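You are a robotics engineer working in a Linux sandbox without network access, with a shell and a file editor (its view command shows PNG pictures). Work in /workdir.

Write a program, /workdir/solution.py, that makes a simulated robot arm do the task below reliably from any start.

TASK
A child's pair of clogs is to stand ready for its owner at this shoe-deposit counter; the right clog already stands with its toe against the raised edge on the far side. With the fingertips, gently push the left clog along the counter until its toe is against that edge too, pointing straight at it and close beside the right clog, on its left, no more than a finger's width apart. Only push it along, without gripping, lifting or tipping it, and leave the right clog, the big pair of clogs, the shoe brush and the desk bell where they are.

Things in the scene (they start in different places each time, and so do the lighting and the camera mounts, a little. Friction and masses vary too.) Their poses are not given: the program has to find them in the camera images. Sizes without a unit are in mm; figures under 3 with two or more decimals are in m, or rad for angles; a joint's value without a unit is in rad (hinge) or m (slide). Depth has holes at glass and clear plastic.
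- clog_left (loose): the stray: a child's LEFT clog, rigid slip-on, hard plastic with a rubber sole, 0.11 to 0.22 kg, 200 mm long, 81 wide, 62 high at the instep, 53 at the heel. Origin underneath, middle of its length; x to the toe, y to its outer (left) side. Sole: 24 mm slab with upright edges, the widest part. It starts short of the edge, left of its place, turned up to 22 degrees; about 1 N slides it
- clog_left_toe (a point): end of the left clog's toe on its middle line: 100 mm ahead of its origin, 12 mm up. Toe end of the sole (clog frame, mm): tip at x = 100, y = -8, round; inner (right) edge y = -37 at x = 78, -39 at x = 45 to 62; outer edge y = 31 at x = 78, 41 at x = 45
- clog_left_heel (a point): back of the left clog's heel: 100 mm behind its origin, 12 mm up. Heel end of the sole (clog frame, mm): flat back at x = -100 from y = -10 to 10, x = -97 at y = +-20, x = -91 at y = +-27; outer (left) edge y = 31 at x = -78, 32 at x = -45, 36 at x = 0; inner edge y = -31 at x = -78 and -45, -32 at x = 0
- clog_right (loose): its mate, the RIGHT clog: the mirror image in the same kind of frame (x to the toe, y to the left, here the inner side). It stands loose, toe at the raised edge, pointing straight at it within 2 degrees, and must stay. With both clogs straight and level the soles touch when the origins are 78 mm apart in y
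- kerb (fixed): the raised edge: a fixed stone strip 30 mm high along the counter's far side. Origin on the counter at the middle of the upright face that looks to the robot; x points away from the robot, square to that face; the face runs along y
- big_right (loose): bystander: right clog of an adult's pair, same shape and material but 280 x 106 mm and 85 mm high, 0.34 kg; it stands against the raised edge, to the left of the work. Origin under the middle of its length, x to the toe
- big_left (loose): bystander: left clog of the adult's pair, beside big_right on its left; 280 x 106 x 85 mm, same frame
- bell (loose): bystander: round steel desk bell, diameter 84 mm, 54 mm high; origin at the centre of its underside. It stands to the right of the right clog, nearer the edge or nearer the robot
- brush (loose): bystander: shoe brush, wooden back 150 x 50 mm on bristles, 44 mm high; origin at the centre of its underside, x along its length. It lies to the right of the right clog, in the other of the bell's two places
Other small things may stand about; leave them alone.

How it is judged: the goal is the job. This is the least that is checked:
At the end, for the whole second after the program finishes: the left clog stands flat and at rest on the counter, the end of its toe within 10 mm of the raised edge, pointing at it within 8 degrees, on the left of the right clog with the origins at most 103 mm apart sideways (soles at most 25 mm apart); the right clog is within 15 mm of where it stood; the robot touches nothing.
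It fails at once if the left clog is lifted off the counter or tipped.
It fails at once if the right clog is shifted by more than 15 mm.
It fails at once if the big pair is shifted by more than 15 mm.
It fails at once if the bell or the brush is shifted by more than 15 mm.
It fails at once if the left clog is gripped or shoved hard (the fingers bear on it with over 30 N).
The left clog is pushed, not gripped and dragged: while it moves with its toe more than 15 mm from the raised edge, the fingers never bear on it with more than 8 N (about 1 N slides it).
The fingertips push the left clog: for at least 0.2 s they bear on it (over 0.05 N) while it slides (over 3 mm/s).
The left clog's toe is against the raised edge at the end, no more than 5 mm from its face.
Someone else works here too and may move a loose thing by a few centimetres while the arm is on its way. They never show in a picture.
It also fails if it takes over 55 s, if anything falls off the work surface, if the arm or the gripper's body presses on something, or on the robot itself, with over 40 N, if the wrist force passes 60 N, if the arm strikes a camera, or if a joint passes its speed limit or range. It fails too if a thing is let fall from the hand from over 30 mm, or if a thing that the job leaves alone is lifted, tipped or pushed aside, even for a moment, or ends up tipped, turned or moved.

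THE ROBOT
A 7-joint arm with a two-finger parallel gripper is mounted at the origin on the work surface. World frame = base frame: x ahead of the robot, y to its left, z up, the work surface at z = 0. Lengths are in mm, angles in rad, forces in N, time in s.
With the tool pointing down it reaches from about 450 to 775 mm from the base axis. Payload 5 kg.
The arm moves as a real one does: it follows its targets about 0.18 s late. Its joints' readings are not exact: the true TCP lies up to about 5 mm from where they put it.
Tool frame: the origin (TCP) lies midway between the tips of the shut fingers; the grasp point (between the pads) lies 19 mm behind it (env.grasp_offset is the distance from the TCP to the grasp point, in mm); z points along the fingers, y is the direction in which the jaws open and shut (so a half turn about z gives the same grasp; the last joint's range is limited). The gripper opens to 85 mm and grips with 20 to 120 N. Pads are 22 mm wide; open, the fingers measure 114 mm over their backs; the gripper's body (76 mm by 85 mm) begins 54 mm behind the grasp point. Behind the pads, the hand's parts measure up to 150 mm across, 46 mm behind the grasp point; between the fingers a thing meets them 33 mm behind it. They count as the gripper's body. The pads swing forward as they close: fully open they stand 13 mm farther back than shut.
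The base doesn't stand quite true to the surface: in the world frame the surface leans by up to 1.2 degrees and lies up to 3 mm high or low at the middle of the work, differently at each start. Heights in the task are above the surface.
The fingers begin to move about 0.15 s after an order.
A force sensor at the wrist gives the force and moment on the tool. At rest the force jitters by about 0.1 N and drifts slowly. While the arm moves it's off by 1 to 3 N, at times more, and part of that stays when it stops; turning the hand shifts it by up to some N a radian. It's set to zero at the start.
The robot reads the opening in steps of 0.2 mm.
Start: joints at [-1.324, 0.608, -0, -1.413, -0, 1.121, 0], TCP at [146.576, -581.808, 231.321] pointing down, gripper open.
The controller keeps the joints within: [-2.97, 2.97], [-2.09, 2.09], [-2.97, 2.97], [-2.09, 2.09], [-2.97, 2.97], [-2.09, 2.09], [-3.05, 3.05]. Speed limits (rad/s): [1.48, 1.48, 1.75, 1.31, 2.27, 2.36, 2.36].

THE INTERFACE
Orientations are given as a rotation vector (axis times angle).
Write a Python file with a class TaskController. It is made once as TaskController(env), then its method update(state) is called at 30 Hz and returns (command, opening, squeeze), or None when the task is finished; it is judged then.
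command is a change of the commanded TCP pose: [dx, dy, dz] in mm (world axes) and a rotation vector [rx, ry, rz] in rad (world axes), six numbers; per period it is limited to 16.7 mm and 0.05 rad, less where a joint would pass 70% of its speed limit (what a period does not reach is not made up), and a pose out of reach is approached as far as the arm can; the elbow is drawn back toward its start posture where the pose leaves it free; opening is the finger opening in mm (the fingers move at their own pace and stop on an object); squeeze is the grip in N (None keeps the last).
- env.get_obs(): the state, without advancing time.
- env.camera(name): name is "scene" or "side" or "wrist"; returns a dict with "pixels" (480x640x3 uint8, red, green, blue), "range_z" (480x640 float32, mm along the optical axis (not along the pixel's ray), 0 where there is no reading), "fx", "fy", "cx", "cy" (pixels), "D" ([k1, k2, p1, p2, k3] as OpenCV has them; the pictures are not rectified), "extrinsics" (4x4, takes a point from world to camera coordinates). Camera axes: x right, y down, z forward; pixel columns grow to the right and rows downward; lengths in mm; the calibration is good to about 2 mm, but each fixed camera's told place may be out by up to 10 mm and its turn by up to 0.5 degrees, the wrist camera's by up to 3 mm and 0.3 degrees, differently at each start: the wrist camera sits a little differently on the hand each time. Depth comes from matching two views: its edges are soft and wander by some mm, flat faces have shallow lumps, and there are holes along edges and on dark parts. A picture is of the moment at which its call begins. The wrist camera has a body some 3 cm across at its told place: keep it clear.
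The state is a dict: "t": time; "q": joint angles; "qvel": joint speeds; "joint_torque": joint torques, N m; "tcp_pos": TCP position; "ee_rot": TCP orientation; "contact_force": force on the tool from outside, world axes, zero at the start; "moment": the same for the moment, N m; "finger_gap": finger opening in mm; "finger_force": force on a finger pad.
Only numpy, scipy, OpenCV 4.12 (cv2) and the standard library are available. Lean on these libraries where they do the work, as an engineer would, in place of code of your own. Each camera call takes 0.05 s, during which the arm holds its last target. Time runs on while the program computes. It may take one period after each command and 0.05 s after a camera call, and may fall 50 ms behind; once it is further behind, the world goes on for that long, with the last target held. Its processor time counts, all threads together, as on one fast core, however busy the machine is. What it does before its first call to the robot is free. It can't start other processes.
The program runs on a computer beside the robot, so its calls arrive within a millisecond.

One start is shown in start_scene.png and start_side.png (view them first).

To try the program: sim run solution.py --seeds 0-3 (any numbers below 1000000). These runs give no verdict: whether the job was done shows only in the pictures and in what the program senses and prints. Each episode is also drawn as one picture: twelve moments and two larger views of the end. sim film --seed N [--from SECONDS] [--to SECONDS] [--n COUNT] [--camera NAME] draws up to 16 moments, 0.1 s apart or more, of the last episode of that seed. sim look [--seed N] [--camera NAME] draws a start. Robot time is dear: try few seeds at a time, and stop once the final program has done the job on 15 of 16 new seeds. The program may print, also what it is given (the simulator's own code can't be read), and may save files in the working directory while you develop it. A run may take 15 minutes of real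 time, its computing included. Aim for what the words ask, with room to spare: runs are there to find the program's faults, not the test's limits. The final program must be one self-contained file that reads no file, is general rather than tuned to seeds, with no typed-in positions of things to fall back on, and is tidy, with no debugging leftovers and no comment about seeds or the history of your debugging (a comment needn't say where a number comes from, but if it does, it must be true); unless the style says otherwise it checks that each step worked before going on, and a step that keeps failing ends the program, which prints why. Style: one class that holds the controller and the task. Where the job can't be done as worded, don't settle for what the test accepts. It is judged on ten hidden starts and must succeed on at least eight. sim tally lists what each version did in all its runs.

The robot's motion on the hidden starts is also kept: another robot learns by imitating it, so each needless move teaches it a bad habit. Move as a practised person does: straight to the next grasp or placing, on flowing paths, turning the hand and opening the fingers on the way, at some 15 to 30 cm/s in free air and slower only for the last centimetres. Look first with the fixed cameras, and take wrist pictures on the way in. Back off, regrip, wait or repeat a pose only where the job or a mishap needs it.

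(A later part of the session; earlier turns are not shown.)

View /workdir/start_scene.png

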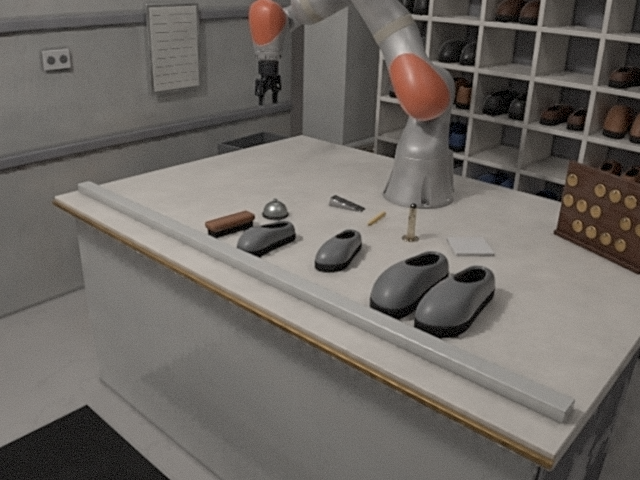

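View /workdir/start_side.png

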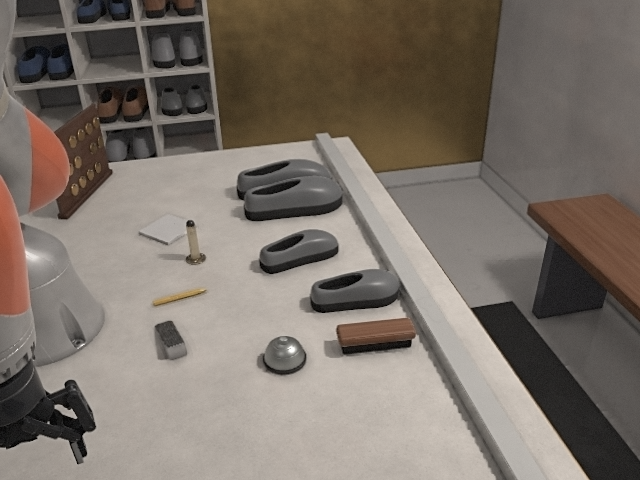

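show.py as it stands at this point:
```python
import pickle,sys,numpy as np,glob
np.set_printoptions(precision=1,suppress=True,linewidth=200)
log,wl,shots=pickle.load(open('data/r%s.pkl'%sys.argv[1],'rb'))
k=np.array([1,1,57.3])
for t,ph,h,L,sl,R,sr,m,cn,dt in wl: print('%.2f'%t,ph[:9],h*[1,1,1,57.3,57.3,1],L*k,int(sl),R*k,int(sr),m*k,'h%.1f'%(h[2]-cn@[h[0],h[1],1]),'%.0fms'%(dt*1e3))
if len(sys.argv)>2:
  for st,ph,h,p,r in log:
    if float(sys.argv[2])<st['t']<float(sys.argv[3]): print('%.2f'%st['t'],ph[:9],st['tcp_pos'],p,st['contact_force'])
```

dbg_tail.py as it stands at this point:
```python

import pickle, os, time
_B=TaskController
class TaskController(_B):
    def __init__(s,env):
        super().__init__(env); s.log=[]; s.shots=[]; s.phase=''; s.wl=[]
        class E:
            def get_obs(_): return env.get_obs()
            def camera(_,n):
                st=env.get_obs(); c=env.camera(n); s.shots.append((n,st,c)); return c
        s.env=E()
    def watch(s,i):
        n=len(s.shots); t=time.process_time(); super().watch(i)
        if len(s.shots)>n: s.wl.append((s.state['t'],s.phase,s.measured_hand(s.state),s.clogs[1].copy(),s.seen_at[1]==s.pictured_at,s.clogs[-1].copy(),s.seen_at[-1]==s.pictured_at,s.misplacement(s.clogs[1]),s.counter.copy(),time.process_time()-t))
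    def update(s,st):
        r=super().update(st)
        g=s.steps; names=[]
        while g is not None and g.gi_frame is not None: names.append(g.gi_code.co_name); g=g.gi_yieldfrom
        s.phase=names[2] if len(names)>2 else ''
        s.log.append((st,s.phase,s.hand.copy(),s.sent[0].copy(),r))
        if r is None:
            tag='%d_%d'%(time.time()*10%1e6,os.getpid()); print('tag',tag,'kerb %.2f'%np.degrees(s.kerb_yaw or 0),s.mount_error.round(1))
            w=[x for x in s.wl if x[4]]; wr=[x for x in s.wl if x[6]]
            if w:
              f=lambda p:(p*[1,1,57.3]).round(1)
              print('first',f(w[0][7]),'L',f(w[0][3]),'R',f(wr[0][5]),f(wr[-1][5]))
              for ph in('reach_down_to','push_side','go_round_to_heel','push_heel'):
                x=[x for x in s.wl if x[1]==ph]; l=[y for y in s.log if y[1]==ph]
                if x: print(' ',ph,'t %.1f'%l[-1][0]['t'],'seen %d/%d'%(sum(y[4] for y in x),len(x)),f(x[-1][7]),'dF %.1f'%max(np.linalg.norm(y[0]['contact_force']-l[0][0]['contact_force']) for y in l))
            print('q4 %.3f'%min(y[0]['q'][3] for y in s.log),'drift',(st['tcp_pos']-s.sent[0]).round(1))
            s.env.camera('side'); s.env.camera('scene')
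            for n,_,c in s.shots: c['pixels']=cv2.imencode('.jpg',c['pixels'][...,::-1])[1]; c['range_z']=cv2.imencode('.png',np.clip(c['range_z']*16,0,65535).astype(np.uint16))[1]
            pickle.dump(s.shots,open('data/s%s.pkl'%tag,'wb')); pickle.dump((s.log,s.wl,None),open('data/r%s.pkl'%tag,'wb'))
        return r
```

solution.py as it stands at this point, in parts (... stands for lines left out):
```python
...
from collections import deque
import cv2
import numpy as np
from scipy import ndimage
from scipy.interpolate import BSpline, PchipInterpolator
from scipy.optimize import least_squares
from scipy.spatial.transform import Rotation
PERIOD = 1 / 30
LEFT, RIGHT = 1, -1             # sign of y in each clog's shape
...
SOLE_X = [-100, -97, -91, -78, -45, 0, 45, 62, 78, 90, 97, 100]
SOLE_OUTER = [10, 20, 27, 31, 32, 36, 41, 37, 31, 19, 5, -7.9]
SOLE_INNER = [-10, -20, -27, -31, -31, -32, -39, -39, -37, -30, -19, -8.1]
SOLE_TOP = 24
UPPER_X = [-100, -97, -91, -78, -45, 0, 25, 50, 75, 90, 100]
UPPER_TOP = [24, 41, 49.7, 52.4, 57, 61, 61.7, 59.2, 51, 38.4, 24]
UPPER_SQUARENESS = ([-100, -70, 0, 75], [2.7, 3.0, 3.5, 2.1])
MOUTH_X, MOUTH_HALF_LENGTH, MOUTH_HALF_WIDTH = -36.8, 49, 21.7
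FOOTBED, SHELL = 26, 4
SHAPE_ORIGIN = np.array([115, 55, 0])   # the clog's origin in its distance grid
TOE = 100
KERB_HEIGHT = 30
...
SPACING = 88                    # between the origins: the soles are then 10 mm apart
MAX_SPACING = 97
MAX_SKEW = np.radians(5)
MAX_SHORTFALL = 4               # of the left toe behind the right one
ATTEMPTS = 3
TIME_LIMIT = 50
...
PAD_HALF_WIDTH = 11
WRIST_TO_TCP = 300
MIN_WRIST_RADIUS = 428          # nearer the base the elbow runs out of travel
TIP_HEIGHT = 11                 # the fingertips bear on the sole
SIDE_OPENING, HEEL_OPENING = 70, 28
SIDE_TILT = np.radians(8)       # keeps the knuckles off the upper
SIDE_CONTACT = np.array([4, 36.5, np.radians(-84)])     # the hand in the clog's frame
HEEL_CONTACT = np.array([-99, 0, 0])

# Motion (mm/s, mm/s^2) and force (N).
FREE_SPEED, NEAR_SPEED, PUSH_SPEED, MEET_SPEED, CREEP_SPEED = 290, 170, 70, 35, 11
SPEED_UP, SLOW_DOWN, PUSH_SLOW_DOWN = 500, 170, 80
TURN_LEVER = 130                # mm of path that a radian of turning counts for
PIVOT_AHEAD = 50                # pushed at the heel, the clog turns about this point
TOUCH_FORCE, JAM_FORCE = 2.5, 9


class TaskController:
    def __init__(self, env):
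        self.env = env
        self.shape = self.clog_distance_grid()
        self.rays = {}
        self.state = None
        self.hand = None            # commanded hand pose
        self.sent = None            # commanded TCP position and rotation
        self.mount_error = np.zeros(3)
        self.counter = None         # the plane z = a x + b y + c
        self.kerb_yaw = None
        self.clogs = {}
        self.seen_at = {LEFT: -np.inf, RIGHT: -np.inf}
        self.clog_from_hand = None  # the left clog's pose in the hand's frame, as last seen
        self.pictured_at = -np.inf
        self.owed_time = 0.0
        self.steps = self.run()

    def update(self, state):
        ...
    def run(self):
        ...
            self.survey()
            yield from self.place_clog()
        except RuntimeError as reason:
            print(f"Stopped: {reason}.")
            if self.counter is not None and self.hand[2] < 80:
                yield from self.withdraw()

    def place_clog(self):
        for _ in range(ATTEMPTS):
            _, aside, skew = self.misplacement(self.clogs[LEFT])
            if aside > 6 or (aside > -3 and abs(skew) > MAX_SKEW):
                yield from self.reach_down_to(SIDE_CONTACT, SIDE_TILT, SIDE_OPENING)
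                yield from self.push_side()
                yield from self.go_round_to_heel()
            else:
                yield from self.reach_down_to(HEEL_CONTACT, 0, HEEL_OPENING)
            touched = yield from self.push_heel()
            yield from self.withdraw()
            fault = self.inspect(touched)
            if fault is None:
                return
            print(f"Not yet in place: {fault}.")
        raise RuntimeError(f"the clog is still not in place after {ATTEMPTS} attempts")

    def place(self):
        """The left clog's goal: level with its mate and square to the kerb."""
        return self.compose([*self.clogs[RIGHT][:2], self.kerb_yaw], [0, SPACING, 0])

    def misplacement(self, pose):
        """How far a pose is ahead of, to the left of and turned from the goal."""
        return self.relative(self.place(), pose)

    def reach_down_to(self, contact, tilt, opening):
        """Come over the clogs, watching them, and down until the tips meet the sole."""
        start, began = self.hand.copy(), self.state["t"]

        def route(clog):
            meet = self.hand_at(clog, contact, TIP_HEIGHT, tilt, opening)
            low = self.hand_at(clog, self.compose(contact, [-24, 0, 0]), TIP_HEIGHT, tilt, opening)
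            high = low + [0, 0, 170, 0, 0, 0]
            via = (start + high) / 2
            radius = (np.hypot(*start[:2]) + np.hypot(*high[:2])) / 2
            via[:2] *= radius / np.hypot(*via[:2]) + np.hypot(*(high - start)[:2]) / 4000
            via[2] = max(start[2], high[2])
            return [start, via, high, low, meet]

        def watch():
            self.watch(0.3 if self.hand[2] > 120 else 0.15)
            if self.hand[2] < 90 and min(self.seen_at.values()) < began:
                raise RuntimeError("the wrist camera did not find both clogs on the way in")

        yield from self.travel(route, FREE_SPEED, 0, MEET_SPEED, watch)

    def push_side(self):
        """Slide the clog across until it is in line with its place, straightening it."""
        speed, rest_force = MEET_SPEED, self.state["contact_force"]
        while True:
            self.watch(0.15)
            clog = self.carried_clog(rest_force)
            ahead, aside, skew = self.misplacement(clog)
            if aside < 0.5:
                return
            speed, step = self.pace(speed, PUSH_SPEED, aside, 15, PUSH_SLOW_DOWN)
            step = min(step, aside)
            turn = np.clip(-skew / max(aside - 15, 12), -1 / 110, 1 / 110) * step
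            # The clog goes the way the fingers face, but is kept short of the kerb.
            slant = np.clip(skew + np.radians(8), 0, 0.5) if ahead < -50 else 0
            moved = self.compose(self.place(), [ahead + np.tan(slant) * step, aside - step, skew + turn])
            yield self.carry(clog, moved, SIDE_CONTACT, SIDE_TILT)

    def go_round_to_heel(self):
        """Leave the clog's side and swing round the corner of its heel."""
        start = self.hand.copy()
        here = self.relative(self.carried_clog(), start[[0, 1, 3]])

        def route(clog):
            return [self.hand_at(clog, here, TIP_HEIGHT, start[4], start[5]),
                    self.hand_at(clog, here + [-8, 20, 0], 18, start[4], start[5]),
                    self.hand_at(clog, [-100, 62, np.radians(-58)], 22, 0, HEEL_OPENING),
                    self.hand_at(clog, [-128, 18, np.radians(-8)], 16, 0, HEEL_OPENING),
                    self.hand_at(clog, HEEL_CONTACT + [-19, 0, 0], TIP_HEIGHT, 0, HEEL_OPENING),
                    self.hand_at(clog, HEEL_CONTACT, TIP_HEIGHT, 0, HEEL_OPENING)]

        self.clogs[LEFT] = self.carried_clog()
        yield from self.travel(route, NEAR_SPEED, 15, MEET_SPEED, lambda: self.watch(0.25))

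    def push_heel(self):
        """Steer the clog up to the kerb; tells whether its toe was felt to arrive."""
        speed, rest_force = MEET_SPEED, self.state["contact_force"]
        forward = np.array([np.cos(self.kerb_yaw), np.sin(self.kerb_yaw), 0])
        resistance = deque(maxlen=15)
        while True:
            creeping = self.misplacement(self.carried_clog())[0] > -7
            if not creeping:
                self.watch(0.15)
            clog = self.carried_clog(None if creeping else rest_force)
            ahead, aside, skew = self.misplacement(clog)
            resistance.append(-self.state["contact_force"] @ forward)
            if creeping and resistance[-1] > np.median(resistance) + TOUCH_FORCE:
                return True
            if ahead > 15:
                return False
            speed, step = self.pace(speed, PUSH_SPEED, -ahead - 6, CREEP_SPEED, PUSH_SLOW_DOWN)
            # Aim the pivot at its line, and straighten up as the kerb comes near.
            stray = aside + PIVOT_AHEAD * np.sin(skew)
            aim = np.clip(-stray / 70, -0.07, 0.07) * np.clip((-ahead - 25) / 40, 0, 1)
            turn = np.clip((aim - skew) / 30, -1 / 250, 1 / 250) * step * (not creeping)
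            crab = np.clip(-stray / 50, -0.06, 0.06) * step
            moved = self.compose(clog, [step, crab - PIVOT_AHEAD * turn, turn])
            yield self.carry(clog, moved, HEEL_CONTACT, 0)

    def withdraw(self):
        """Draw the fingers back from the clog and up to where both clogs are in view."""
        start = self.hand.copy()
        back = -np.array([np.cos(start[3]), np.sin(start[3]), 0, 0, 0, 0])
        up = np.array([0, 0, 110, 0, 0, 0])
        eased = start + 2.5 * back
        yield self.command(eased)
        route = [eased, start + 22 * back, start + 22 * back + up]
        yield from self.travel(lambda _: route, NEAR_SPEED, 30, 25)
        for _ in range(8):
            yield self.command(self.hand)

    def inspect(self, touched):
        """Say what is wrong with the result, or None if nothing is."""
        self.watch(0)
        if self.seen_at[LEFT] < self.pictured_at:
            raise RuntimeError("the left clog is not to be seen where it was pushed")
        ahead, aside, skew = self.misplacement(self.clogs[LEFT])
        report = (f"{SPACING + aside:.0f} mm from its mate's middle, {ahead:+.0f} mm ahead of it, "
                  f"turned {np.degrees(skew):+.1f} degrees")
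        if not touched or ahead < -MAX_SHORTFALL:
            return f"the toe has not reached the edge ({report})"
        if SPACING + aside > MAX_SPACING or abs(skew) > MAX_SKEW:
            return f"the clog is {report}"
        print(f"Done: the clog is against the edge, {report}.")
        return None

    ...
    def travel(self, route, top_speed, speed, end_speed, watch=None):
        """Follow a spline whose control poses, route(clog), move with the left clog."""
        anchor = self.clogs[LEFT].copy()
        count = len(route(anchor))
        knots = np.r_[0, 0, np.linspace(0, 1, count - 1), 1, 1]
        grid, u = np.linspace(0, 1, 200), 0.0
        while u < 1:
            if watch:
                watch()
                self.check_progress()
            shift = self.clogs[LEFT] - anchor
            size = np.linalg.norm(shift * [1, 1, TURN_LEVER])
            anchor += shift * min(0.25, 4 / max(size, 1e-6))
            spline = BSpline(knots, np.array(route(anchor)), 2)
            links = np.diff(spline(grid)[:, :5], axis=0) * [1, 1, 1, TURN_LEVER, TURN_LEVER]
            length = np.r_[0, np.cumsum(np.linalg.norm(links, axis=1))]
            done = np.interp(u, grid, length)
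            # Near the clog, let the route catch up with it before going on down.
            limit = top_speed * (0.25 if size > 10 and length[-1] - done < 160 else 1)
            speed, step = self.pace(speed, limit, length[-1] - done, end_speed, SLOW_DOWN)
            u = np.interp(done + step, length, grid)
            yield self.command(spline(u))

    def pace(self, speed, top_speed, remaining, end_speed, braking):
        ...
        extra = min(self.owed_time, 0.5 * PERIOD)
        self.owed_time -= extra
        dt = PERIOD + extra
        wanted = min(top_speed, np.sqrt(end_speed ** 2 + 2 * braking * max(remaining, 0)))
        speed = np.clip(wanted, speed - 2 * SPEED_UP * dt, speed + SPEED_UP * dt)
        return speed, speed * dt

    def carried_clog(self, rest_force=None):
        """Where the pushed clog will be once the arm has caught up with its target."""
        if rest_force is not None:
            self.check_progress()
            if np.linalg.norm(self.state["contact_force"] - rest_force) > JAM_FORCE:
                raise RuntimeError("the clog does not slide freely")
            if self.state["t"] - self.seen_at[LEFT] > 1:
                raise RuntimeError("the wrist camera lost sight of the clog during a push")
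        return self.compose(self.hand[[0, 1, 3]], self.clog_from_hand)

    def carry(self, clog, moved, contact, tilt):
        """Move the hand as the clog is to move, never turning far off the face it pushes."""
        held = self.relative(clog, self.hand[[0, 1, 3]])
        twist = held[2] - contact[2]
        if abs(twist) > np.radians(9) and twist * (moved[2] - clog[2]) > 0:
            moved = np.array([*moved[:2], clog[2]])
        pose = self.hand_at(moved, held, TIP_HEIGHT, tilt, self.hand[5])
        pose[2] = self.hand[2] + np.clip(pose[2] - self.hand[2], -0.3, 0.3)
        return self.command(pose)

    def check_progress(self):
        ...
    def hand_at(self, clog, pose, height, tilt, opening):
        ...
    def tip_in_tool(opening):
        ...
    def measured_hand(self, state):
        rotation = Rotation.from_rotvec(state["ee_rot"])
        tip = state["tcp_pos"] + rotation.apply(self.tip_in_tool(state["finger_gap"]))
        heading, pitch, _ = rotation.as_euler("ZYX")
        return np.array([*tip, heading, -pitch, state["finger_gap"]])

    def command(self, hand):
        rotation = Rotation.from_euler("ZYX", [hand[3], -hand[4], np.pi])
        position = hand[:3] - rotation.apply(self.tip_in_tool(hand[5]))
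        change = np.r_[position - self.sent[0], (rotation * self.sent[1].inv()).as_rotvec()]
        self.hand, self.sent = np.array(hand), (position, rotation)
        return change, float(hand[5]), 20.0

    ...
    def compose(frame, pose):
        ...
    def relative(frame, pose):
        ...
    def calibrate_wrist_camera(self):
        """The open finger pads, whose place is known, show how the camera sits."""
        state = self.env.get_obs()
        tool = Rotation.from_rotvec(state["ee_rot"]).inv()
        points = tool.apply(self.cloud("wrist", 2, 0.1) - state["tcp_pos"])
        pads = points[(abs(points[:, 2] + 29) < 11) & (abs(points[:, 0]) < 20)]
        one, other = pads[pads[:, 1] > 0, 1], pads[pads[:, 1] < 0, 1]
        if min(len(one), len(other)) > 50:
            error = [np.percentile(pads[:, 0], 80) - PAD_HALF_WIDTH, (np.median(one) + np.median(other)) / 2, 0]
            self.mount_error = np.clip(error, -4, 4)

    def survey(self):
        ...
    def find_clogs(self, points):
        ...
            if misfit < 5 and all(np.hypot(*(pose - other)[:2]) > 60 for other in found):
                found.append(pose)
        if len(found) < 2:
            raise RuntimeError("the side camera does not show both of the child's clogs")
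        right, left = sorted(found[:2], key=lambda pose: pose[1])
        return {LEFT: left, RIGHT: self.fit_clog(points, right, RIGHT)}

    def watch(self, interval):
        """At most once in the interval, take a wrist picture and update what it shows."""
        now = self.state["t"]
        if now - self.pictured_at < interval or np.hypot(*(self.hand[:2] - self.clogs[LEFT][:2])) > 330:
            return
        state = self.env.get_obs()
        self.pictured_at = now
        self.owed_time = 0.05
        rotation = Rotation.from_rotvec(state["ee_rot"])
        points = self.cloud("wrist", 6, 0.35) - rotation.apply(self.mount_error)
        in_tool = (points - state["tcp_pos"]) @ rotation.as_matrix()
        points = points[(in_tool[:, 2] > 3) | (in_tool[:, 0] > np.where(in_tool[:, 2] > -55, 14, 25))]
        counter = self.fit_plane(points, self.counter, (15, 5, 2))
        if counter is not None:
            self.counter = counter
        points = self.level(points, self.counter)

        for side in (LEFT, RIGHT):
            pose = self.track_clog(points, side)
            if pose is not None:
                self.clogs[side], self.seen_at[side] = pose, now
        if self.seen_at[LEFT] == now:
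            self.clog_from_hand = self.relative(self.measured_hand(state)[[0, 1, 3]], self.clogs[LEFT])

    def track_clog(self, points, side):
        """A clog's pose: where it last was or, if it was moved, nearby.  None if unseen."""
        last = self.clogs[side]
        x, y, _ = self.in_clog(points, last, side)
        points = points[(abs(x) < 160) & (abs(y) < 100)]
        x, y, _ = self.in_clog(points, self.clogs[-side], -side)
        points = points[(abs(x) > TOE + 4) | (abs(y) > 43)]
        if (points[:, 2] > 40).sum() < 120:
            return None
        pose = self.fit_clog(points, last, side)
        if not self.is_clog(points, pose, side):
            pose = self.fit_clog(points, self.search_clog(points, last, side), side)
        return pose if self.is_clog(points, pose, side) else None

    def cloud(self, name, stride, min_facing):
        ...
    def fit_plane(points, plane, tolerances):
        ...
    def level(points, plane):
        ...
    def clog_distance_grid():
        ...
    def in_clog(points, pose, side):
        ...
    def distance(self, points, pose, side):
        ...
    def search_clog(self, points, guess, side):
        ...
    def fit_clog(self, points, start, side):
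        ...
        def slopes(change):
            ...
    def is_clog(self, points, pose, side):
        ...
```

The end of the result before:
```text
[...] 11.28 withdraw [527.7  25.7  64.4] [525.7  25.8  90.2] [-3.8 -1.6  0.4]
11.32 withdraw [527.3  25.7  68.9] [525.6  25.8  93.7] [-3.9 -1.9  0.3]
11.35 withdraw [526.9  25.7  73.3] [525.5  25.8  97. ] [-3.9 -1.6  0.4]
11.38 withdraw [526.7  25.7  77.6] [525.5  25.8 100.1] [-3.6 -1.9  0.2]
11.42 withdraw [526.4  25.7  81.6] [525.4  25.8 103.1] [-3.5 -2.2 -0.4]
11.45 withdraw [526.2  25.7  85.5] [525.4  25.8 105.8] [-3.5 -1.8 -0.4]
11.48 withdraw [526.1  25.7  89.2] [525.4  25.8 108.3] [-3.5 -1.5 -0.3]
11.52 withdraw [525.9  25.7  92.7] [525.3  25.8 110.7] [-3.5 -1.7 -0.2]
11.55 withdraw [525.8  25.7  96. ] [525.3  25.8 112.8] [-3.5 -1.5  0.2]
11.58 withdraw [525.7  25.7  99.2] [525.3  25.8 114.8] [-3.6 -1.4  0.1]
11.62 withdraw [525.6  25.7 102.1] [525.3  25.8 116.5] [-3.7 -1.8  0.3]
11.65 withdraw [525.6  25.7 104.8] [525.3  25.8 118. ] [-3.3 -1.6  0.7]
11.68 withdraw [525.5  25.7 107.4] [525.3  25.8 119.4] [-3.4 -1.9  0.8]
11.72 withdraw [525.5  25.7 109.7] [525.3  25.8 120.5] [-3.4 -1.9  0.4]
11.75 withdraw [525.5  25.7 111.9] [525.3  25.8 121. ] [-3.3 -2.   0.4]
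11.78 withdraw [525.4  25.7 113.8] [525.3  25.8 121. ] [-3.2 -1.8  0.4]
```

```bash
cd /workdir; python3 - <<'E'
s=open('solution.py').read()
def rep(a,b):
    global s
    assert s.count(a)==1,a
    s=s.replace(a,b)
def cut(a,b,new):
    global s
    i=s.index(a); j=s.index(b,i); s=s[:i]+new+s[j:]
cut("    def place_clog","    def place(self)",'''    def place_clog(self):
        for _ in range(ATTEMPTS):
            if self.needs_side_push():
                yield from self.reach_down_to(SIDE_CONTACT, SIDE_TILT, SIDE_OPENING)
                yield from self.push_side()
                yield from self.go_round_to_heel()
            else:
                yield from self.reach_down_to(HEEL_CONTACT, 0, HEEL_OPENING)
            touched = yield from self.push_heel()
            yield from self.withdraw()
            fault = self.inspect(touched)
            if fault is None:
                return
            if touched and not self.needs_side_push() and self.misplacement()[0] > -MAX_SHORTFALL:
                raise RuntimeError(f"{fault}, and there is no room to push it straight")
            print(f"Not yet in place: {fault}.")
        raise RuntimeError(f"the clog is still not in place after {ATTEMPTS} attempts")

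    def needs_side_push(self):
        _, aside, skew = self.misplacement()
        return aside > 6 or (aside > -2 and abs(skew) > MAX_SKEW)

    def meeting_speed(self):
        """A clog that may already stand at the kerb is met at a creep."""
        return MEET_SPEED if self.misplacement()[0] < -15 else CREEP_SPEED

''')
cut("    def misplacement","    def reach_down_to",'''    def misplacement(self, pose=None):
        """How far the left clog, or a pose, is ahead of, left of and turned from the goal."""
        return self.relative(self.place(), self.clogs[LEFT] if pose is None else pose)

''')
rep("route, FREE_SPEED, 0, MEET_SPEED, watch","route, FREE_SPEED, 0, self.meeting_speed(), watch")
cut("    def push_side","    def withdraw",'''    def push_side(self):
        """Slide the clog across until it is in line with its place, straightening it."""
        speed = self.begin_push()
        while True:
            clog = self.follow_push()
            ahead, aside, skew = self.misplacement(clog)
            # A clog that is not yet straight may use up part of the gap.
            remaining = aside + 1.5 + np.clip(np.degrees(abs(skew)) - 2, 0, 4)
            if remaining < 0.3:
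                return
            speed, step = self.pace(speed, PUSH_SPEED, remaining, 15, PUSH_SLOW_DOWN)
            step = min(step, remaining)
            turn = np.clip(-skew / max(aside - 15, 12), -1 / 110, 1 / 110) * step
            # The clog goes the way the fingers face, but room is kept for the heel stroke.
            slant = np.clip(skew + np.radians(6), 0, 0.45) * np.clip((-ahead - 45) / 30, 0, 1)
            moved = self.compose(self.place(), [ahead + np.tan(slant) * step, aside - step, skew + turn])
            yield self.carry(clog, moved, SIDE_CONTACT, SIDE_TILT)

    def go_round_to_heel(self):
        """Leave the clog's side and swing round the corner of its heel."""
        tilt, opening = self.hand[4:]
        self.clogs[LEFT] = self.carried_clog()
        here = self.relative(self.clogs[LEFT], self.hand[[0, 1, 3]])

        def route(clog):
            return [self.hand_at(clog, here, TIP_HEIGHT, tilt, opening),
                    self.hand_at(clog, here + [-8, 20, 0], 18, tilt, opening),
                    self.hand_at(clog, [-100, 60, np.radians(-52)], 22, 0, HEEL_OPENING),
                    self.hand_at(clog, [-130, 10, np.radians(-3)], 16, 0, HEEL_OPENING),
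                    self.hand_at(clog, HEEL_CONTACT + [-18, 0, 0], TIP_HEIGHT, 0, HEEL_OPENING),
                    self.hand_at(clog, HEEL_CONTACT, TIP_HEIGHT, 0, HEEL_OPENING)]

        yield from self.travel(route, NEAR_SPEED, 15, self.meeting_speed(), lambda: self.watch(0.25))

    def push_heel(self):
        """Steer the clog up to the kerb; tells whether its toe was felt to arrive."""
        speed = self.begin_push()
        forward = np.array([np.cos(self.kerb_yaw), np.sin(self.kerb_yaw), 0])
        resistance = deque(maxlen=15)
        while True:
            # Pictures make the arm falter, which would upset the feel for the kerb.
            creeping = self.misplacement(self.carried_clog())[0] > -CREEP_LENGTH
            clog = self.carried_clog() if creeping else self.follow_push()
            ahead, aside, skew = self.misplacement(clog)
            resistance.append(-self.state["contact_force"] @ forward)
            if creeping and resistance[-1] > np.median(resistance) + TOUCH_FORCE:
                return True
            if ahead > 18:
                return False
            speed, step = self.pace(speed, PUSH_SPEED, -ahead - CREEP_LENGTH, CREEP_SPEED, PUSH_SLOW_DOWN)
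            # Aim the pivot back at its line if it strays, but be straight by the kerb.
            stray = aside + PIVOT_AHEAD * np.sin(skew)
            stray -= np.clip(stray, -2, 2)
            aim = np.clip(-stray / 80, -0.06, 0.06) * np.clip((-ahead - 35) / 40, 0, 1)
            turn = 0 if creeping else np.clip((aim - skew) / 30, -1 / 250, 1 / 250) * step
            crab = np.clip(-stray / 60, -0.05, 0.05) * step
            moved = self.compose(clog, [step, crab - PIVOT_AHEAD * turn, turn])
            yield self.carry(clog, moved, HEEL_CONTACT, 0)

''')
cut("    def carried_clog","    def carry(",'''    def begin_push(self):
        """Take the clog as resting on the fingertips from here on; returns the speed."""
        self.push_start = self.hand[[0, 1, 3]]
        self.rest_force = self.state["contact_force"].copy()
        self.clog_from_hand = self.relative(self.push_start, self.clogs[LEFT])
        return self.meeting_speed()

    def follow_push(self):
        """Check that the push goes well and learn how the clog sits on the fingertips."""
        self.check_time()
        if np.linalg.norm(self.state["contact_force"] - self.rest_force) > JAM_FORCE:
            raise RuntimeError("the clog does not slide freely")
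        hand = self.measured_hand(self.state)[[0, 1, 3]]
        if self.watch(0.15) and self.relative(self.push_start, hand)[0] > 3:
            self.clog_from_hand += 0.6 * (self.relative(hand, self.clogs[LEFT]) - self.clog_from_hand)
        if self.state["t"] - self.seen_at[LEFT] > 1:
            raise RuntimeError("the wrist camera lost sight of the clog during a push")
        return self.carried_clog()

    def carried_clog(self):
        """Where the pushed clog will be once the arm has caught up with its target."""
        return self.compose(self.hand[[0, 1, 3]], self.clog_from_hand)

''')
s=s.replace("check_progress","check_time")
cut("    def watch(self","        rotation = Rotation",'''    def watch(self, interval):
        """Take a wrist picture, at most one per interval; tells if it showed the left clog."""
        now, state = self.state["t"], self.state
        if now - self.pictured_at < interval or np.hypot(*(self.hand[:2] - self.clogs[LEFT][:2])) > 330:
            return False
        self.pictured_at = now
        self.owed_time = 0.05
''')
cut("        if self.seen_at[LEFT] == now:","    def track_clog","        return self.seen_at[LEFT] == now\n\n")
rep("        self.watch(0)\n        if self.seen_at[LEFT] < self.pictured_at:\n","        if not self.watch(0):\n")
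rep('''        ahead, aside, skew = self.misplacement(self.clogs[LEFT])
        report''','''        ahead, aside, skew = self.misplacement()
        report''')
rep("        self.clog_from_hand = None  # the left clog's pose in the hand's frame, as last seen\n","")
rep("        self.owed_time = 0.0\n","        self.owed_time = 0.0\n        self.push_start = self.rest_force = self.clog_from_hand = None\n")
rep("TOUCH_FORCE, JAM_FORCE = 2.5, 9","CREEP_LENGTH = 4                # the creep starts this far short of the right clog's toe\nTOUCH_FORCE, JAM_FORCE = 2, 9")
rep("290, 170, 70, 35, 11","290, 190, 70, 35, 10")
rep("HEEL_CONTACT = np.array([-99, 0, 0])","HEEL_CONTACT = np.array([-101, 0, 0])")
rep("eased = start + 2.5 * back","eased = start + 4 * back")
rep("        state = self.env.get_obs()\n        tool","        state = self.state\n        tool")
open('solution.py','w').write(s)
d=open('dbg_tail.py').read()
d=d.replace("t=time.process_time(); super().watch(i)","t=time.process_time(); r=super().watch(i)").replace("time.process_time()-t))\n","time.process_time()-t))\n        return r\n")
d=d.replace("print('q4","x=[y for y in s.log if y[1]=='push_heel']\n            if x: print('touch ahead',s.misplacement(s.compose(s.measured_hand(x[-1][0])[[0,1,3]],s.clog_from_hand))[0].round(1))\n            print('q4")
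d=d.replace("        s.env=E()","        s.env=E()\n    def survey(s):\n        super().survey(); print('survey',(s.clogs[1]*[1,1,57.3]).round(1),(s.clogs[-1]*[1,1,57.3]).round(1))")
open('dbg_tail.py','w').write(d)
E
cat solution.py dbg_tail.py > dbg.py; sim run dbg.py --seeds 0-3
```

```text
seed 0: ran (13.66 s, 0.14 s of it while the program computed)
  peaks (forces smoothed over 0.04 s; joint_speed as a share of its limit): {'wrist_N': 7.49, 'joint_speed': 0.47}
  printed:
    survey [569.8 103.8  23.7] [647.4 -71.6  -0.8]
    Stopped: the clog is 81 mm from its mate's middle, +3 mm ahead of it, turned -7.4 degrees, and there is no room to push it straight.
    tag 169114_7553 kerb 0.29 [-1.2  0.5  0. ]
    first [-77.6  84.2  23.7] L [571.6 104.7  23.9] R [ 6.521e+02 -6.700e+01  1.000e-01] [650.9 -66.8   1.3]
      reach_down_to t 4.7 seen 8/11 [-79.8  83.2  22.8] dF 4.2
      push_side t 6.2 seen 8/8 [-61.1   7.4   0.8] dF 2.4
      go_round_to_heel t 8.2 seen 7/8 [-59.7   1.9   1. ] dF 5.8
      push_heel t 10.6 seen 7/7 [-9.1 -6.3 -6.7] dF 2.1
    touch ahead 6.9
    q4 -1.963 drift [ 0.  -0.  -0.4]
seed 1: ran (13.22 s, 0.18 s of it while the program computed)
  peaks (forces smoothed over 0.04 s; joint_speed as a share of its limit): {'wrist_N': 5.34, 'joint_speed': 0.47}
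  printed:
    survey [548.1  -4.9  22.8] [ 650. -180.    1.]
    Stopped: the clog is 78 mm from its mate's middle, +2 mm ahead of it, turned -6.1 degrees, and there is no room to push it straight.
    tag 169208_7555 kerb -0.04 [-0.7 -2.2  0. ]
    first [-102.5   83.5   24.8] L [5.457e+02 1.000e-01 2.480e+01] R [ 649.9 -172.3    1.1] [ 647.9 -168.6    2.2]
      reach_down_to t 4.3 seen 8/11 [-105.6   81.1   21.8] dF 4.7
      push_side t 5.6 seen 8/8 [-83.3   6.1   0.6] dF 2.1
      go_round_to_heel t 7.6 seen 7/8 [-82.    2.4   1. ] dF 3.1
      push_heel t 10.1 seen 8/8 [-13.   -6.3  -6.3] dF 2.1
    touch ahead 4.4
    q4 -2.018 drift [ 0.  -0.  -0.4]
seed 2: ran (13.97 s, 0.21 s of it while the program computed)
  peaks (forces smoothed over 0.04 s; joint_speed as a share of its limit): {'wrist_N': 4.71, 'joint_speed': 0.5}
  printed:
    survey [530.4  55.5  14.1] [ 652.3 -108.7   -1.2]
    Stopped: the clog is 76 mm from its mate's middle, +3 mm ahead of it, turned -5.3 degrees, and there is no room to push it straight.
    tag 169566_7556 kerb -0.04 [-1.7  0.1  0. ]
    first [-117.1   73.2   15.6] L [520.3  49.1  15.6] R [ 640.5 -113.1   -1.1] [ 639.3 -109.8   -0.7]
      reach_down_to t 4.5 seen 8/11 [-122.8   71.    11.8] dF 4.2
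      push_side t 5.7 seen 7/7 [-109.4    7.8    0.3] dF 1.7
      go_round_to_heel t 7.7 seen 7/8 [-104.6    1.9    0.6] dF 2.4
      push_heel t 10.8 seen 11/11 [-10.   -9.7  -6. ] dF 1.5
    touch ahead 5.3
    q4 -2.054 drift [ 0.  -0.  -0.4]
seed 3: ran (13.81 s, 0.21 s of it while the program computed)
  peaks (forces smoothed over 0.04 s; joint_speed as a share of its limit): {'wrist_N': 5.19, 'joint_speed': 0.48}
  printed:
    survey [526.8 -28.    8.1] [ 643.7 -215.4    0.7]
    Done: the clog is against the edge, 75 mm from its mate's middle, +1 mm ahead of it, turned -4.9 degrees.
    tag 169221_7554 kerb -0.07 [ 0.7 -0.1  0. ]
    first [-113.7   95.8    9.9] L [521.3 -33.3   9.8] R [ 6.370e+02 -2.216e+02 -5.000e-01] [ 635.7 -211.9    5. ]
      reach_down_to t 4.2 seen 8/11 [-119.7   93.5    6.1] dF 3.6
      push_side t 5.8 seen 9/9 [-106.6    7.3    0.2] dF 2.2
      go_round_to_heel t 7.8 seen 7/8 [-104.     2.1    0.9] dF 2.5
      push_heel t 10.7 seen 11/11 [-9.4 -8.5 -5.2] dF 1.9
    touch ahead 4.7
    q4 -2.047 drift [ 0.  -0.  -0.4]
seed 0 drawn, picture: /workdir/pics/film_15_0.png
seed 1 drawn, picture: /workdir/pics/film_15_1.png
seed 2 drawn, picture: /workdir/pics/film_15_2.png
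seed 3 drawn, picture: /workdir/pics/film_15_3.png
4 run
```

```bash
cd /workdir; python3 show.py 169566_7556; python3 show.py 169221_7554 | tail -16;  python3 show.py 169114_7553 | tail -12
```

View /workdir/pics/film_15_2.png

```text
2.03 reach_dow [ 473.3 -314.   232.4  -72.7    4.2   77.2] [530.4  55.5  14.1] 0 [ 652.3 -108.7   -1.2] 0 [-122.    76.1   14.1] h241.4 40ms
2.35 reach_dow [ 509.4 -232.5  224.1  -72.1    5.1   75.4] [530.4  55.5  14.1] 0 [ 640.5 -113.1   -1.1] 1 [-110.2   80.5   14.1] h232.0 55ms
2.67 reach_dow [ 523.2 -142.7  213.4  -71.5    5.9   73.8] [530.4  55.5  14.1] 0 [ 637.5 -112.4   -0.4] 1 [-107.3   79.9   14.1] h219.8 41ms
2.98 reach_dow [522.3 -52.3 198.2 -70.9   6.6  72.4] [520.3  49.1  15.6] 1 [ 637.3 -112.2   -0.4] 1 [-117.1   73.2   15.6] h203.4 52ms
3.30 reach_dow [513.7  31.1 172.4 -69.7   7.4  71. ] [514.9  48.3  13.1] 1 [ 637.3 -112.2   -0.4] 0 [-122.5   72.4   13.1] h176.5 74ms
3.52 reach_dow [507.8  74.8 147.1 -69.4   7.7  70.4] [514.1  47.6  12.1] 1 [ 637.3 -112.2   -0.4] 0 [-123.3   71.7   12.2] h150.6 54ms
3.70 reach_dow [504.7  99.5 117.1 -70.4   7.9  70. ] [514.5  47.6  12. ] 1 [ 637.3 -112.2   -0.4] 0 [-122.9   71.7   12.1] h120.3 28ms
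3.88 reach_dow [503.7 106.1  83.9 -71.3   8.   70. ] [514.6  47.4  11.9] 1 [ 637.3 -112.2   -0.4] 0 [-122.8   71.5   11.9] h87.1 32ms
4.07 reach_dow [504.1 105.2  54.6 -71.8   8.   70. ] [514.6  47.3  11.9] 1 [ 637.3 -112.2   -0.4] 0 [-122.8   71.4   12. ] h57.7 33ms
4.22 reach_dow [505.1 102.1  34.9 -71.9   8.   70. ] [514.4  47.2  11.8] 1 [ 637.3 -112.2   -0.4] 0 [-123.    71.2   11.9] h38.1 33ms
4.40 reach_dow [507.1  95.9  17.8 -72.    8.   70. ] [514.6  46.9  11.8] 1 [ 637.3 -112.2   -0.4] 0 [-122.8   71.    11.8] h21.0 51ms
4.58 push_side [509.7  87.4   9.3 -72.1   8.   70. ] [515.   46.8  11.9] 1 [ 637.3 -112.2   -0.4] 0 [-122.4   70.8   12. ] h12.9 47ms
4.77 push_side [513.4  78.4   7.7 -73.4   8.   70. ] [516.7  40.   10.7] 1 [ 637.3 -112.2   -0.4] 0 [-120.7   64.1   10.7] h11.2 51ms
4.95 push_side [518.5  66.3   7.2 -75.9   8.   70. ] [519.9  27.8   8.3] 1 [ 637.3 -112.2   -0.4] 0 [-117.5   51.9    8.3] h10.9 44ms
5.13 push_side [523.3  53.5   7.  -78.7   8.   70. ] [523.1  14.9   5.6] 1 [ 637.3 -112.2   -0.4] 0 [-114.3   39.     5.6] h11.1 42ms
5.32 push_side [527.5  40.7   6.8 -81.5   8.   70. ] [525.2   2.1   2.7] 1 [ 637.3 -112.2   -0.4] 0 [-112.1   26.2    2.7] h11.1 61ms
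5.47 push_side [529.8  31.2   6.6 -83.    8.   70. ] [526.9  -7.3   1.5] 1 [ 637.3 -112.2   -0.4] 0 [-110.5   16.8    1.5] h11.1 55ms
5.65 push_side [531.4  22.1   6.5 -83.7   8.   70. ] [528.  -16.3   0.3] 1 [ 637.3 -112.2   -0.4] 0 [-109.4    7.8    0.3] h10.9 66ms
5.90 go_round_ [532.1  15.1   6.8 -84.    8.   70. ] [528.4 -23.3  -0.1] 1 [ 637.3 -112.2   -0.4] 0 [-109.     0.8   -0. ] h11.3 48ms
6.15 go_round_ [519.9  25.2  11.  -81.3   7.2  66.9] [528.  -23.3  -0.3] 1 [ 637.3 -112.2   -0.4] 0 [-109.4    0.8   -0.3] h15.3 42ms
6.40 go_round_ [486.7  34.3  14.9 -71.5   4.2  53.5] [529.2 -23.1  -0.2] 1 [ 637.3 -112.2   -0.4] 0 [-108.1    1.    -0.2] h18.8 46ms
6.65 go_round_ [452.4  33.5  16.4 -58.5   0.9  38.2] [530.2 -23.1   0.1] 1 [ 637.3 -112.2   -0.4] 0 [-107.1    1.     0.2] h20.1 43ms
6.90 go_round_ [427.2  23.7  16.2 -43.5  -1.8  29.7] [529.9 -22.7   0.5] 1 [ 637.3 -112.2   -0.4] 0 [-107.4    1.4    0.5] h19.9 32ms
7.15 go_round_ [412.7   6.8  14.5 -27.7  -4.   28.1] [530.1 -22.3   0.7] 1 [ 637.3 -112.2   -0.4] 0 [-107.3    1.8    0.8] h18.3 34ms
7.40 go_round_ [405.4  -9.8  12.  -13.4  -5.5  28.1] [530.1 -22.3   0.7] 0 [ 637.3 -112.2   -0.4] 0 [-107.3    1.8    0.8] h16.0 84ms
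7.65 go_round_ [413.2 -21.9   8.1  -5.6  -4.1  28.1] [532.8 -22.2   0.6] 1 [ 637.3 -112.2   -0.4] 0 [-104.6    1.9    0.6] h12.3 54ms
7.83 push_heel [424.1 -24.2   7.1  -4.6  -2.   28.1] [531.9 -22.5   0.3] 1 [ 637.3 -112.2   -0.4] 0 [-105.5    1.6    0.4] h11.3 44ms
8.02 push_heel [435.1 -23.9   6.9  -4.6  -0.   28.1] [538.5 -23.2   0. ] 1 [ 637.3 -112.2   -0.4] 0 [-98.8   0.9   0. ] h11.1 48ms
8.17 push_heel [445.4 -23.1   6.8  -4.9   0.6  28.1] [547.8 -24.8  -1.8] 1 [ 637.3 -112.2   -0.4] 0 [-89.5  -0.7  -1.7] h11.1 28ms
8.32 push_heel [455.5 -19.4   6.9  -6.4   0.7  28.1] [557.3 -26.1  -4.8] 1 [ 637.3 -112.2   -0.4] 0 [-80.1  -2.   -4.7] h11.1 54ms
8.50 push_heel [468.2 -15.5   6.9  -8.    0.7  28.1] [569.2 -28.1  -7.9] 1 [ 637.3 -112.2   -0.4] 0 [-68.1  -4.   -7.9] h11.1 53ms
8.65 push_heel [478.9 -14.8   6.9  -8.5   0.7  28.1] [579.2 -30.4  -9.7] 1 [ 637.3 -112.2   -0.4] 0 [-58.1  -6.3  -9.6] h11.1 49ms
8.80 push_heel [489.2 -16.5   6.8  -8.1   0.7  28.1] [589.3 -31.5  -9.6] 1 [ 637.3 -112.2   -0.4] 0 [-48.1  -7.3  -9.5] h11.1 40ms
8.98 push_heel [501.8 -20.1   6.7  -7.1   0.7  28.1] [602.4 -32.4  -7.8] 1 [ 637.3 -112.2   -0.4] 0 [-35.   -8.2  -7.8] h11.1 56ms
9.13 push_heel [511.5 -22.7   6.7  -6.3   0.7  28.1] [612.1 -33.   -6.5] 1 [ 637.3 -112.2   -0.4] 0 [-25.2  -8.8  -6.5] h11.1 109ms
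9.28 push_heel [519.3 -24.3   6.7  -5.8   0.7  28.1] [620.1 -33.6  -6.4] 1 [ 637.3 -112.2   -0.4] 0 [-17.2  -9.4  -6.3] h11.1 98ms
9.47 push_heel [526.6 -25.2   6.7  -5.5   0.7  28.1] [627.3 -33.9  -6.1] 1 [ 637.3 -112.2   -0.4] 0 [-10.   -9.7  -6. ] h11.1 116ms
12.32 withdraw [524.  -25.8 116.3  -5.3   0.7  28.1] [642.4 -33.9  -5.3] 1 [ 639.3 -109.8   -0.7] 1 [  3.  -12.1  -5.3] h120.8 58ms
6.97 go_round_ [427.6 -81.7  12.6 -43.1  -0.5  29.7] [ 530.4 -127.9    0.3] 1 [ 634.8 -217.2    0.5] 0 [-104.6    1.2    0.3] h19.8 43ms
7.22 go_round_ [413.  -98.4  10.8 -27.3  -2.   28.1] [ 530.9 -127.1    0.9] 1 [ 634.8 -217.2    0.5] 0 [-104.    2.    1.] h18.2 37ms
7.47 go_round_ [ 406.  -114.8    8.3  -13.    -2.6   28.1] [ 530.9 -127.1    0.9] 0 [ 634.8 -217.2    0.5] 0 [-104.    2.    1.] h15.8 65ms
7.72 go_round_ [ 413.8 -127.     4.7   -5.2   -1.1   28.1] [ 530.9 -127.     0.8] 1 [ 634.8 -217.2    0.5] 0 [-104.     2.1    0.9] h12.2 30ms
7.90 push_heel [ 424.7 -129.3    3.9   -4.1    0.    28.1] [ 532.4 -126.9    1. ] 1 [ 634.8 -217.2    0.5] 0 [-102.5    2.2    1. ] h11.2 45ms
8.05 push_heel [ 432.9 -129.     3.9   -4.1    0.4   28.1] [ 535.7 -127.4    0.5] 1 [ 634.8 -217.2    0.5] 0 [-99.2   1.7   0.6] h11.1 30ms
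8.23 push_heel [ 444.9 -128.1    4.1   -4.5    0.5   28.1] [ 547.1 -129.3   -1.2] 1 [ 634.8 -217.2    0.5] 0 [-87.8  -0.2  -1.1] h11.0 49ms
8.38 push_heel [ 455.5 -127.4    4.2   -4.9    0.5   28.1] [ 557.2 -131.1   -2.8] 1 [ 634.8 -217.2    0.5] 0 [-77.7  -2.   -2.7] h11.1 36ms
8.53 push_heel [ 465.7 -124.5    4.4   -6.     0.5   28.1] [ 569.3 -132.3   -4.9] 1 [ 634.8 -217.2    0.5] 0 [-65.6  -3.1  -4.8] h11.1 63ms
8.72 push_heel [ 478.5 -122.4    4.6   -7.     0.5   28.1] [ 580.8 -135.4   -8. ] 1 [ 634.8 -217.2    0.5] 0 [-54.1  -6.2  -8. ] h11.1 52ms
8.87 push_heel [ 489.2 -122.6    4.8   -7.1    0.5   28.1] [ 589.6 -136.5   -8.5] 1 [ 634.8 -217.2    0.5] 0 [-45.3  -7.3  -8.4] h11.1 55ms
9.02 push_heel [ 499.4 -124.5    4.9   -6.6    0.5   28.1] [ 601.1 -136.8   -7.7] 1 [ 634.8 -217.2    0.5] 0 [-33.8  -7.6  -7.6] h11.0 55ms
9.17 push_heel [ 508.8 -126.6    5.    -6.     0.5   28.1] [ 609.3 -137.4   -7.1] 1 [ 634.8 -217.2    0.5] 0 [-25.6  -8.2  -7. ] h11.1 48ms
9.32 push_heel [ 516.6 -128.1    5.1   -5.5    0.5   28.1] [ 618.5 -137.2   -5.6] 1 [ 634.8 -217.2    0.5] 0 [-16.4  -8.   -5.5] h11.1 81ms
9.50 push_heel [ 523.8 -129.3    5.2   -5.2    0.5   28.1] [ 625.5 -137.7   -5.2] 1 [ 634.8 -217.2    0.5] 0 [-9.4 -8.5 -5.2] h11.1 112ms
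12.15 withdraw [ 519.  -129.8  115.1   -5.     0.5   28.1] [ 637.1 -136.9   -5. ] 1 [ 635.7 -211.9    5. ] 1 [  1.3 -13.1  -4.9] h121.2 42ms
7.32 go_round_ [486.4  66.7  21.2 -42.4   0.6  29.7] [589.4  21.8   1. ] 1 [650.1 -67.1   0.7] 0 [-60.2   1.2   0.7] h19.8 51ms
7.57 go_round_ [471.8  49.8  19.4 -26.5   0.2  28.1] [589.1  22.3   1.4] 1 [650.1 -67.1   0.7] 0 [-60.5   1.7   1.1] h18.1 48ms
7.82 go_round_ [464.6  33.4  17.  -12.3   0.2  28.1] [589.1  22.3   1.4] 0 [650.1 -67.1   0.7] 0 [-60.5   1.7   1.1] h15.7 74ms
8.07 go_round_ [472.2  21.4  13.2  -4.5   0.2  28.1] [589.9  22.4   1.3] 1 [650.1 -67.1   0.7] 0 [-59.7   1.9   1. ] h12.1 38ms
8.25 push_heel [483.3  19.2  12.1  -3.4   0.2  28.1] [590.4  22.3   1. ] 1 [650.1 -67.1   0.7] 0 [-59.3   1.7   0.7] h11.1 42ms
8.40 push_heel [491.5  19.5  12.   -3.5   0.2  28.1] [593.2  21.8   0.5] 1 [650.1 -67.1   0.7] 0 [-56.4   1.2   0.2] h11.0 52ms
8.55 push_heel [501.2  20.3  12.   -3.7   0.2  28.1] [602.9  21.   -0.3] 1 [650.1 -67.1   0.7] 0 [-46.7   0.3  -0.6] h11.0 45ms
8.73 push_heel [513.8  21.2  11.9  -4.1   0.2  28.1] [614.8  19.4  -1.4] 1 [650.1 -67.1   0.7] 0 [-34.8  -1.3  -1.7] h11.0 44ms
8.88 push_heel [523.6  22.6  11.9  -4.6   0.2  28.1] [624.   17.9  -3.3] 1 [650.1 -67.1   0.7] 0 [-25.7  -2.8  -3.6] h11.0 35ms
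9.03 push_heel [531.4  23.8  11.9  -5.1   0.2  28.1] [631.5  16.4  -4.8] 1 [650.1 -67.1   0.7] 0 [-18.2  -4.4  -5.1] h11.0 45ms
9.22 push_heel [538.9  24.2  11.8  -5.3   0.2  28.1] [640.5  14.5  -6.4] 1 [650.1 -67.1   0.7] 0 [-9.1 -6.3 -6.7] h11.0 98ms
12.07 withdraw [536.5  24.  121.3  -5.3   0.2  28.1] [654.   14.   -7.1] 1 [650.9 -66.8   1.3] 1 [ 3.4 -7.2 -7.4] h120.7 46ms
```

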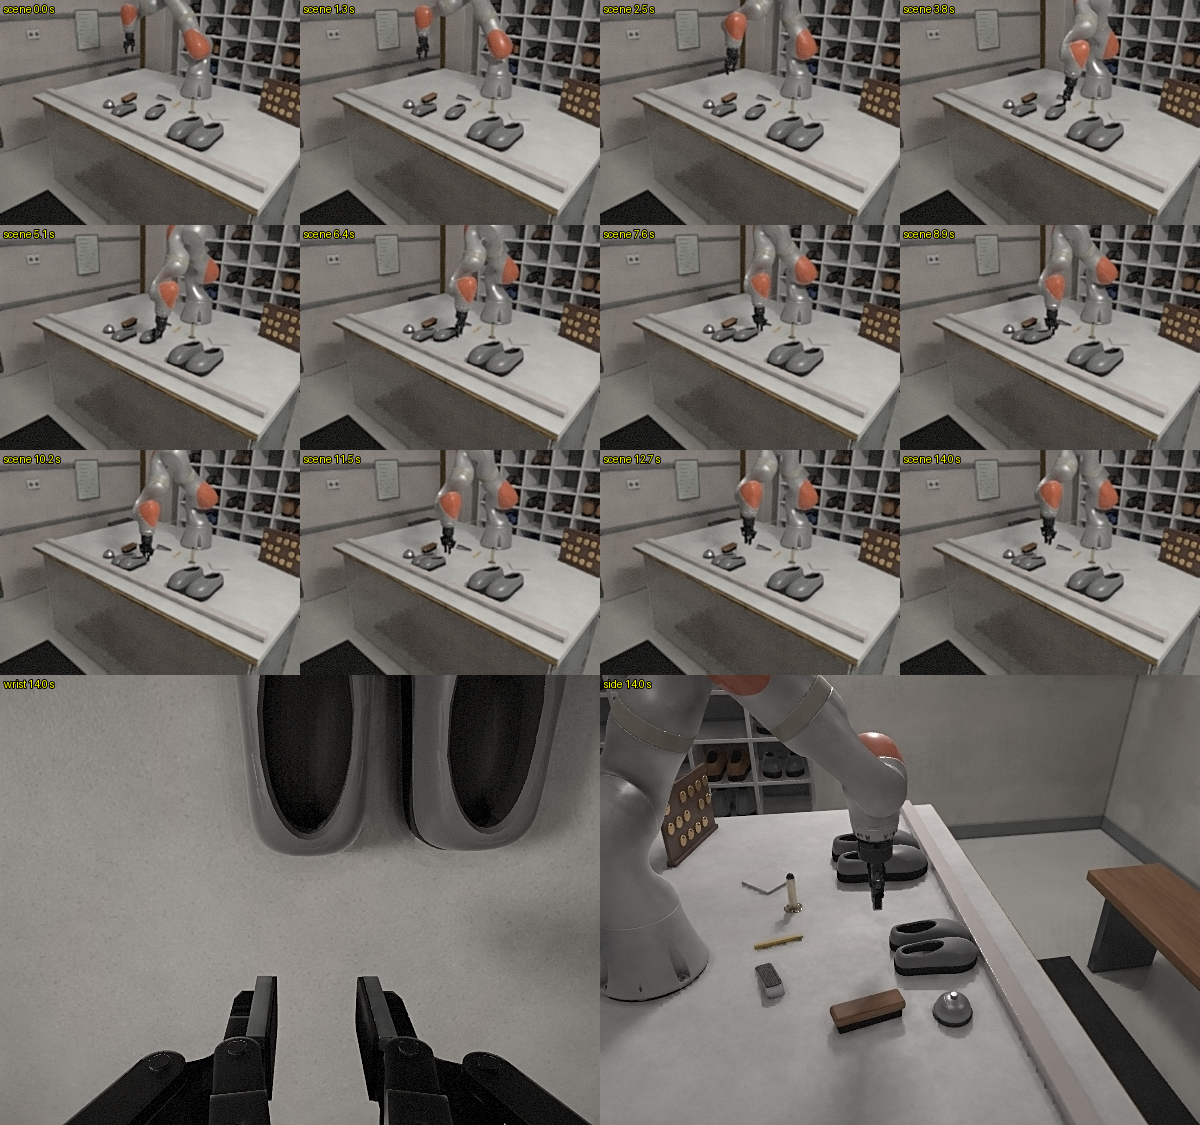

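```bash
cd /workdir; cat > sat.py <<'E'
import pickle,sys,numpy as np
from scipy.spatial.transform import Rotation as R
for tag in sys.argv[1:]:
    log,wl,_=pickle.load(open('data/r%s.pkl'%tag,'rb')); C=np.array([l[4][0] for l in log[:-1]])
    st=log[-1][0]; print('max step',np.linalg.norm(C[:,:3],axis=1).max().round(1),np.linalg.norm(C[:,3:],axis=1).max().round(3),'final heading cmd/true',np.degrees(log[-1][2][3]).round(2),R.from_rotvec(st['ee_rot']).as_euler('ZYX',degrees=True).round(2))
    print(' lost',np.degrees(np.clip(np.linalg.norm(C[:,3:],axis=1)-.05,0,9).sum()))
E
python3 sat.py 169566_7556 169221_7554 169114_7553
```

```text
max step 14.5 0.065 final heading cmd/true -0.25 [  -5.32   -0.75 -179.72]
 lost 5.126893663599751
max step 14.5 0.064 final heading cmd/true -0.23 [  -4.99   -0.52 -179.9 ]
 lost 4.794206162500882
max step 14.7 0.064 final heading cmd/true -0.72 [ -5.35  -0.22 179.97]
 lost 4.633005405218247
```

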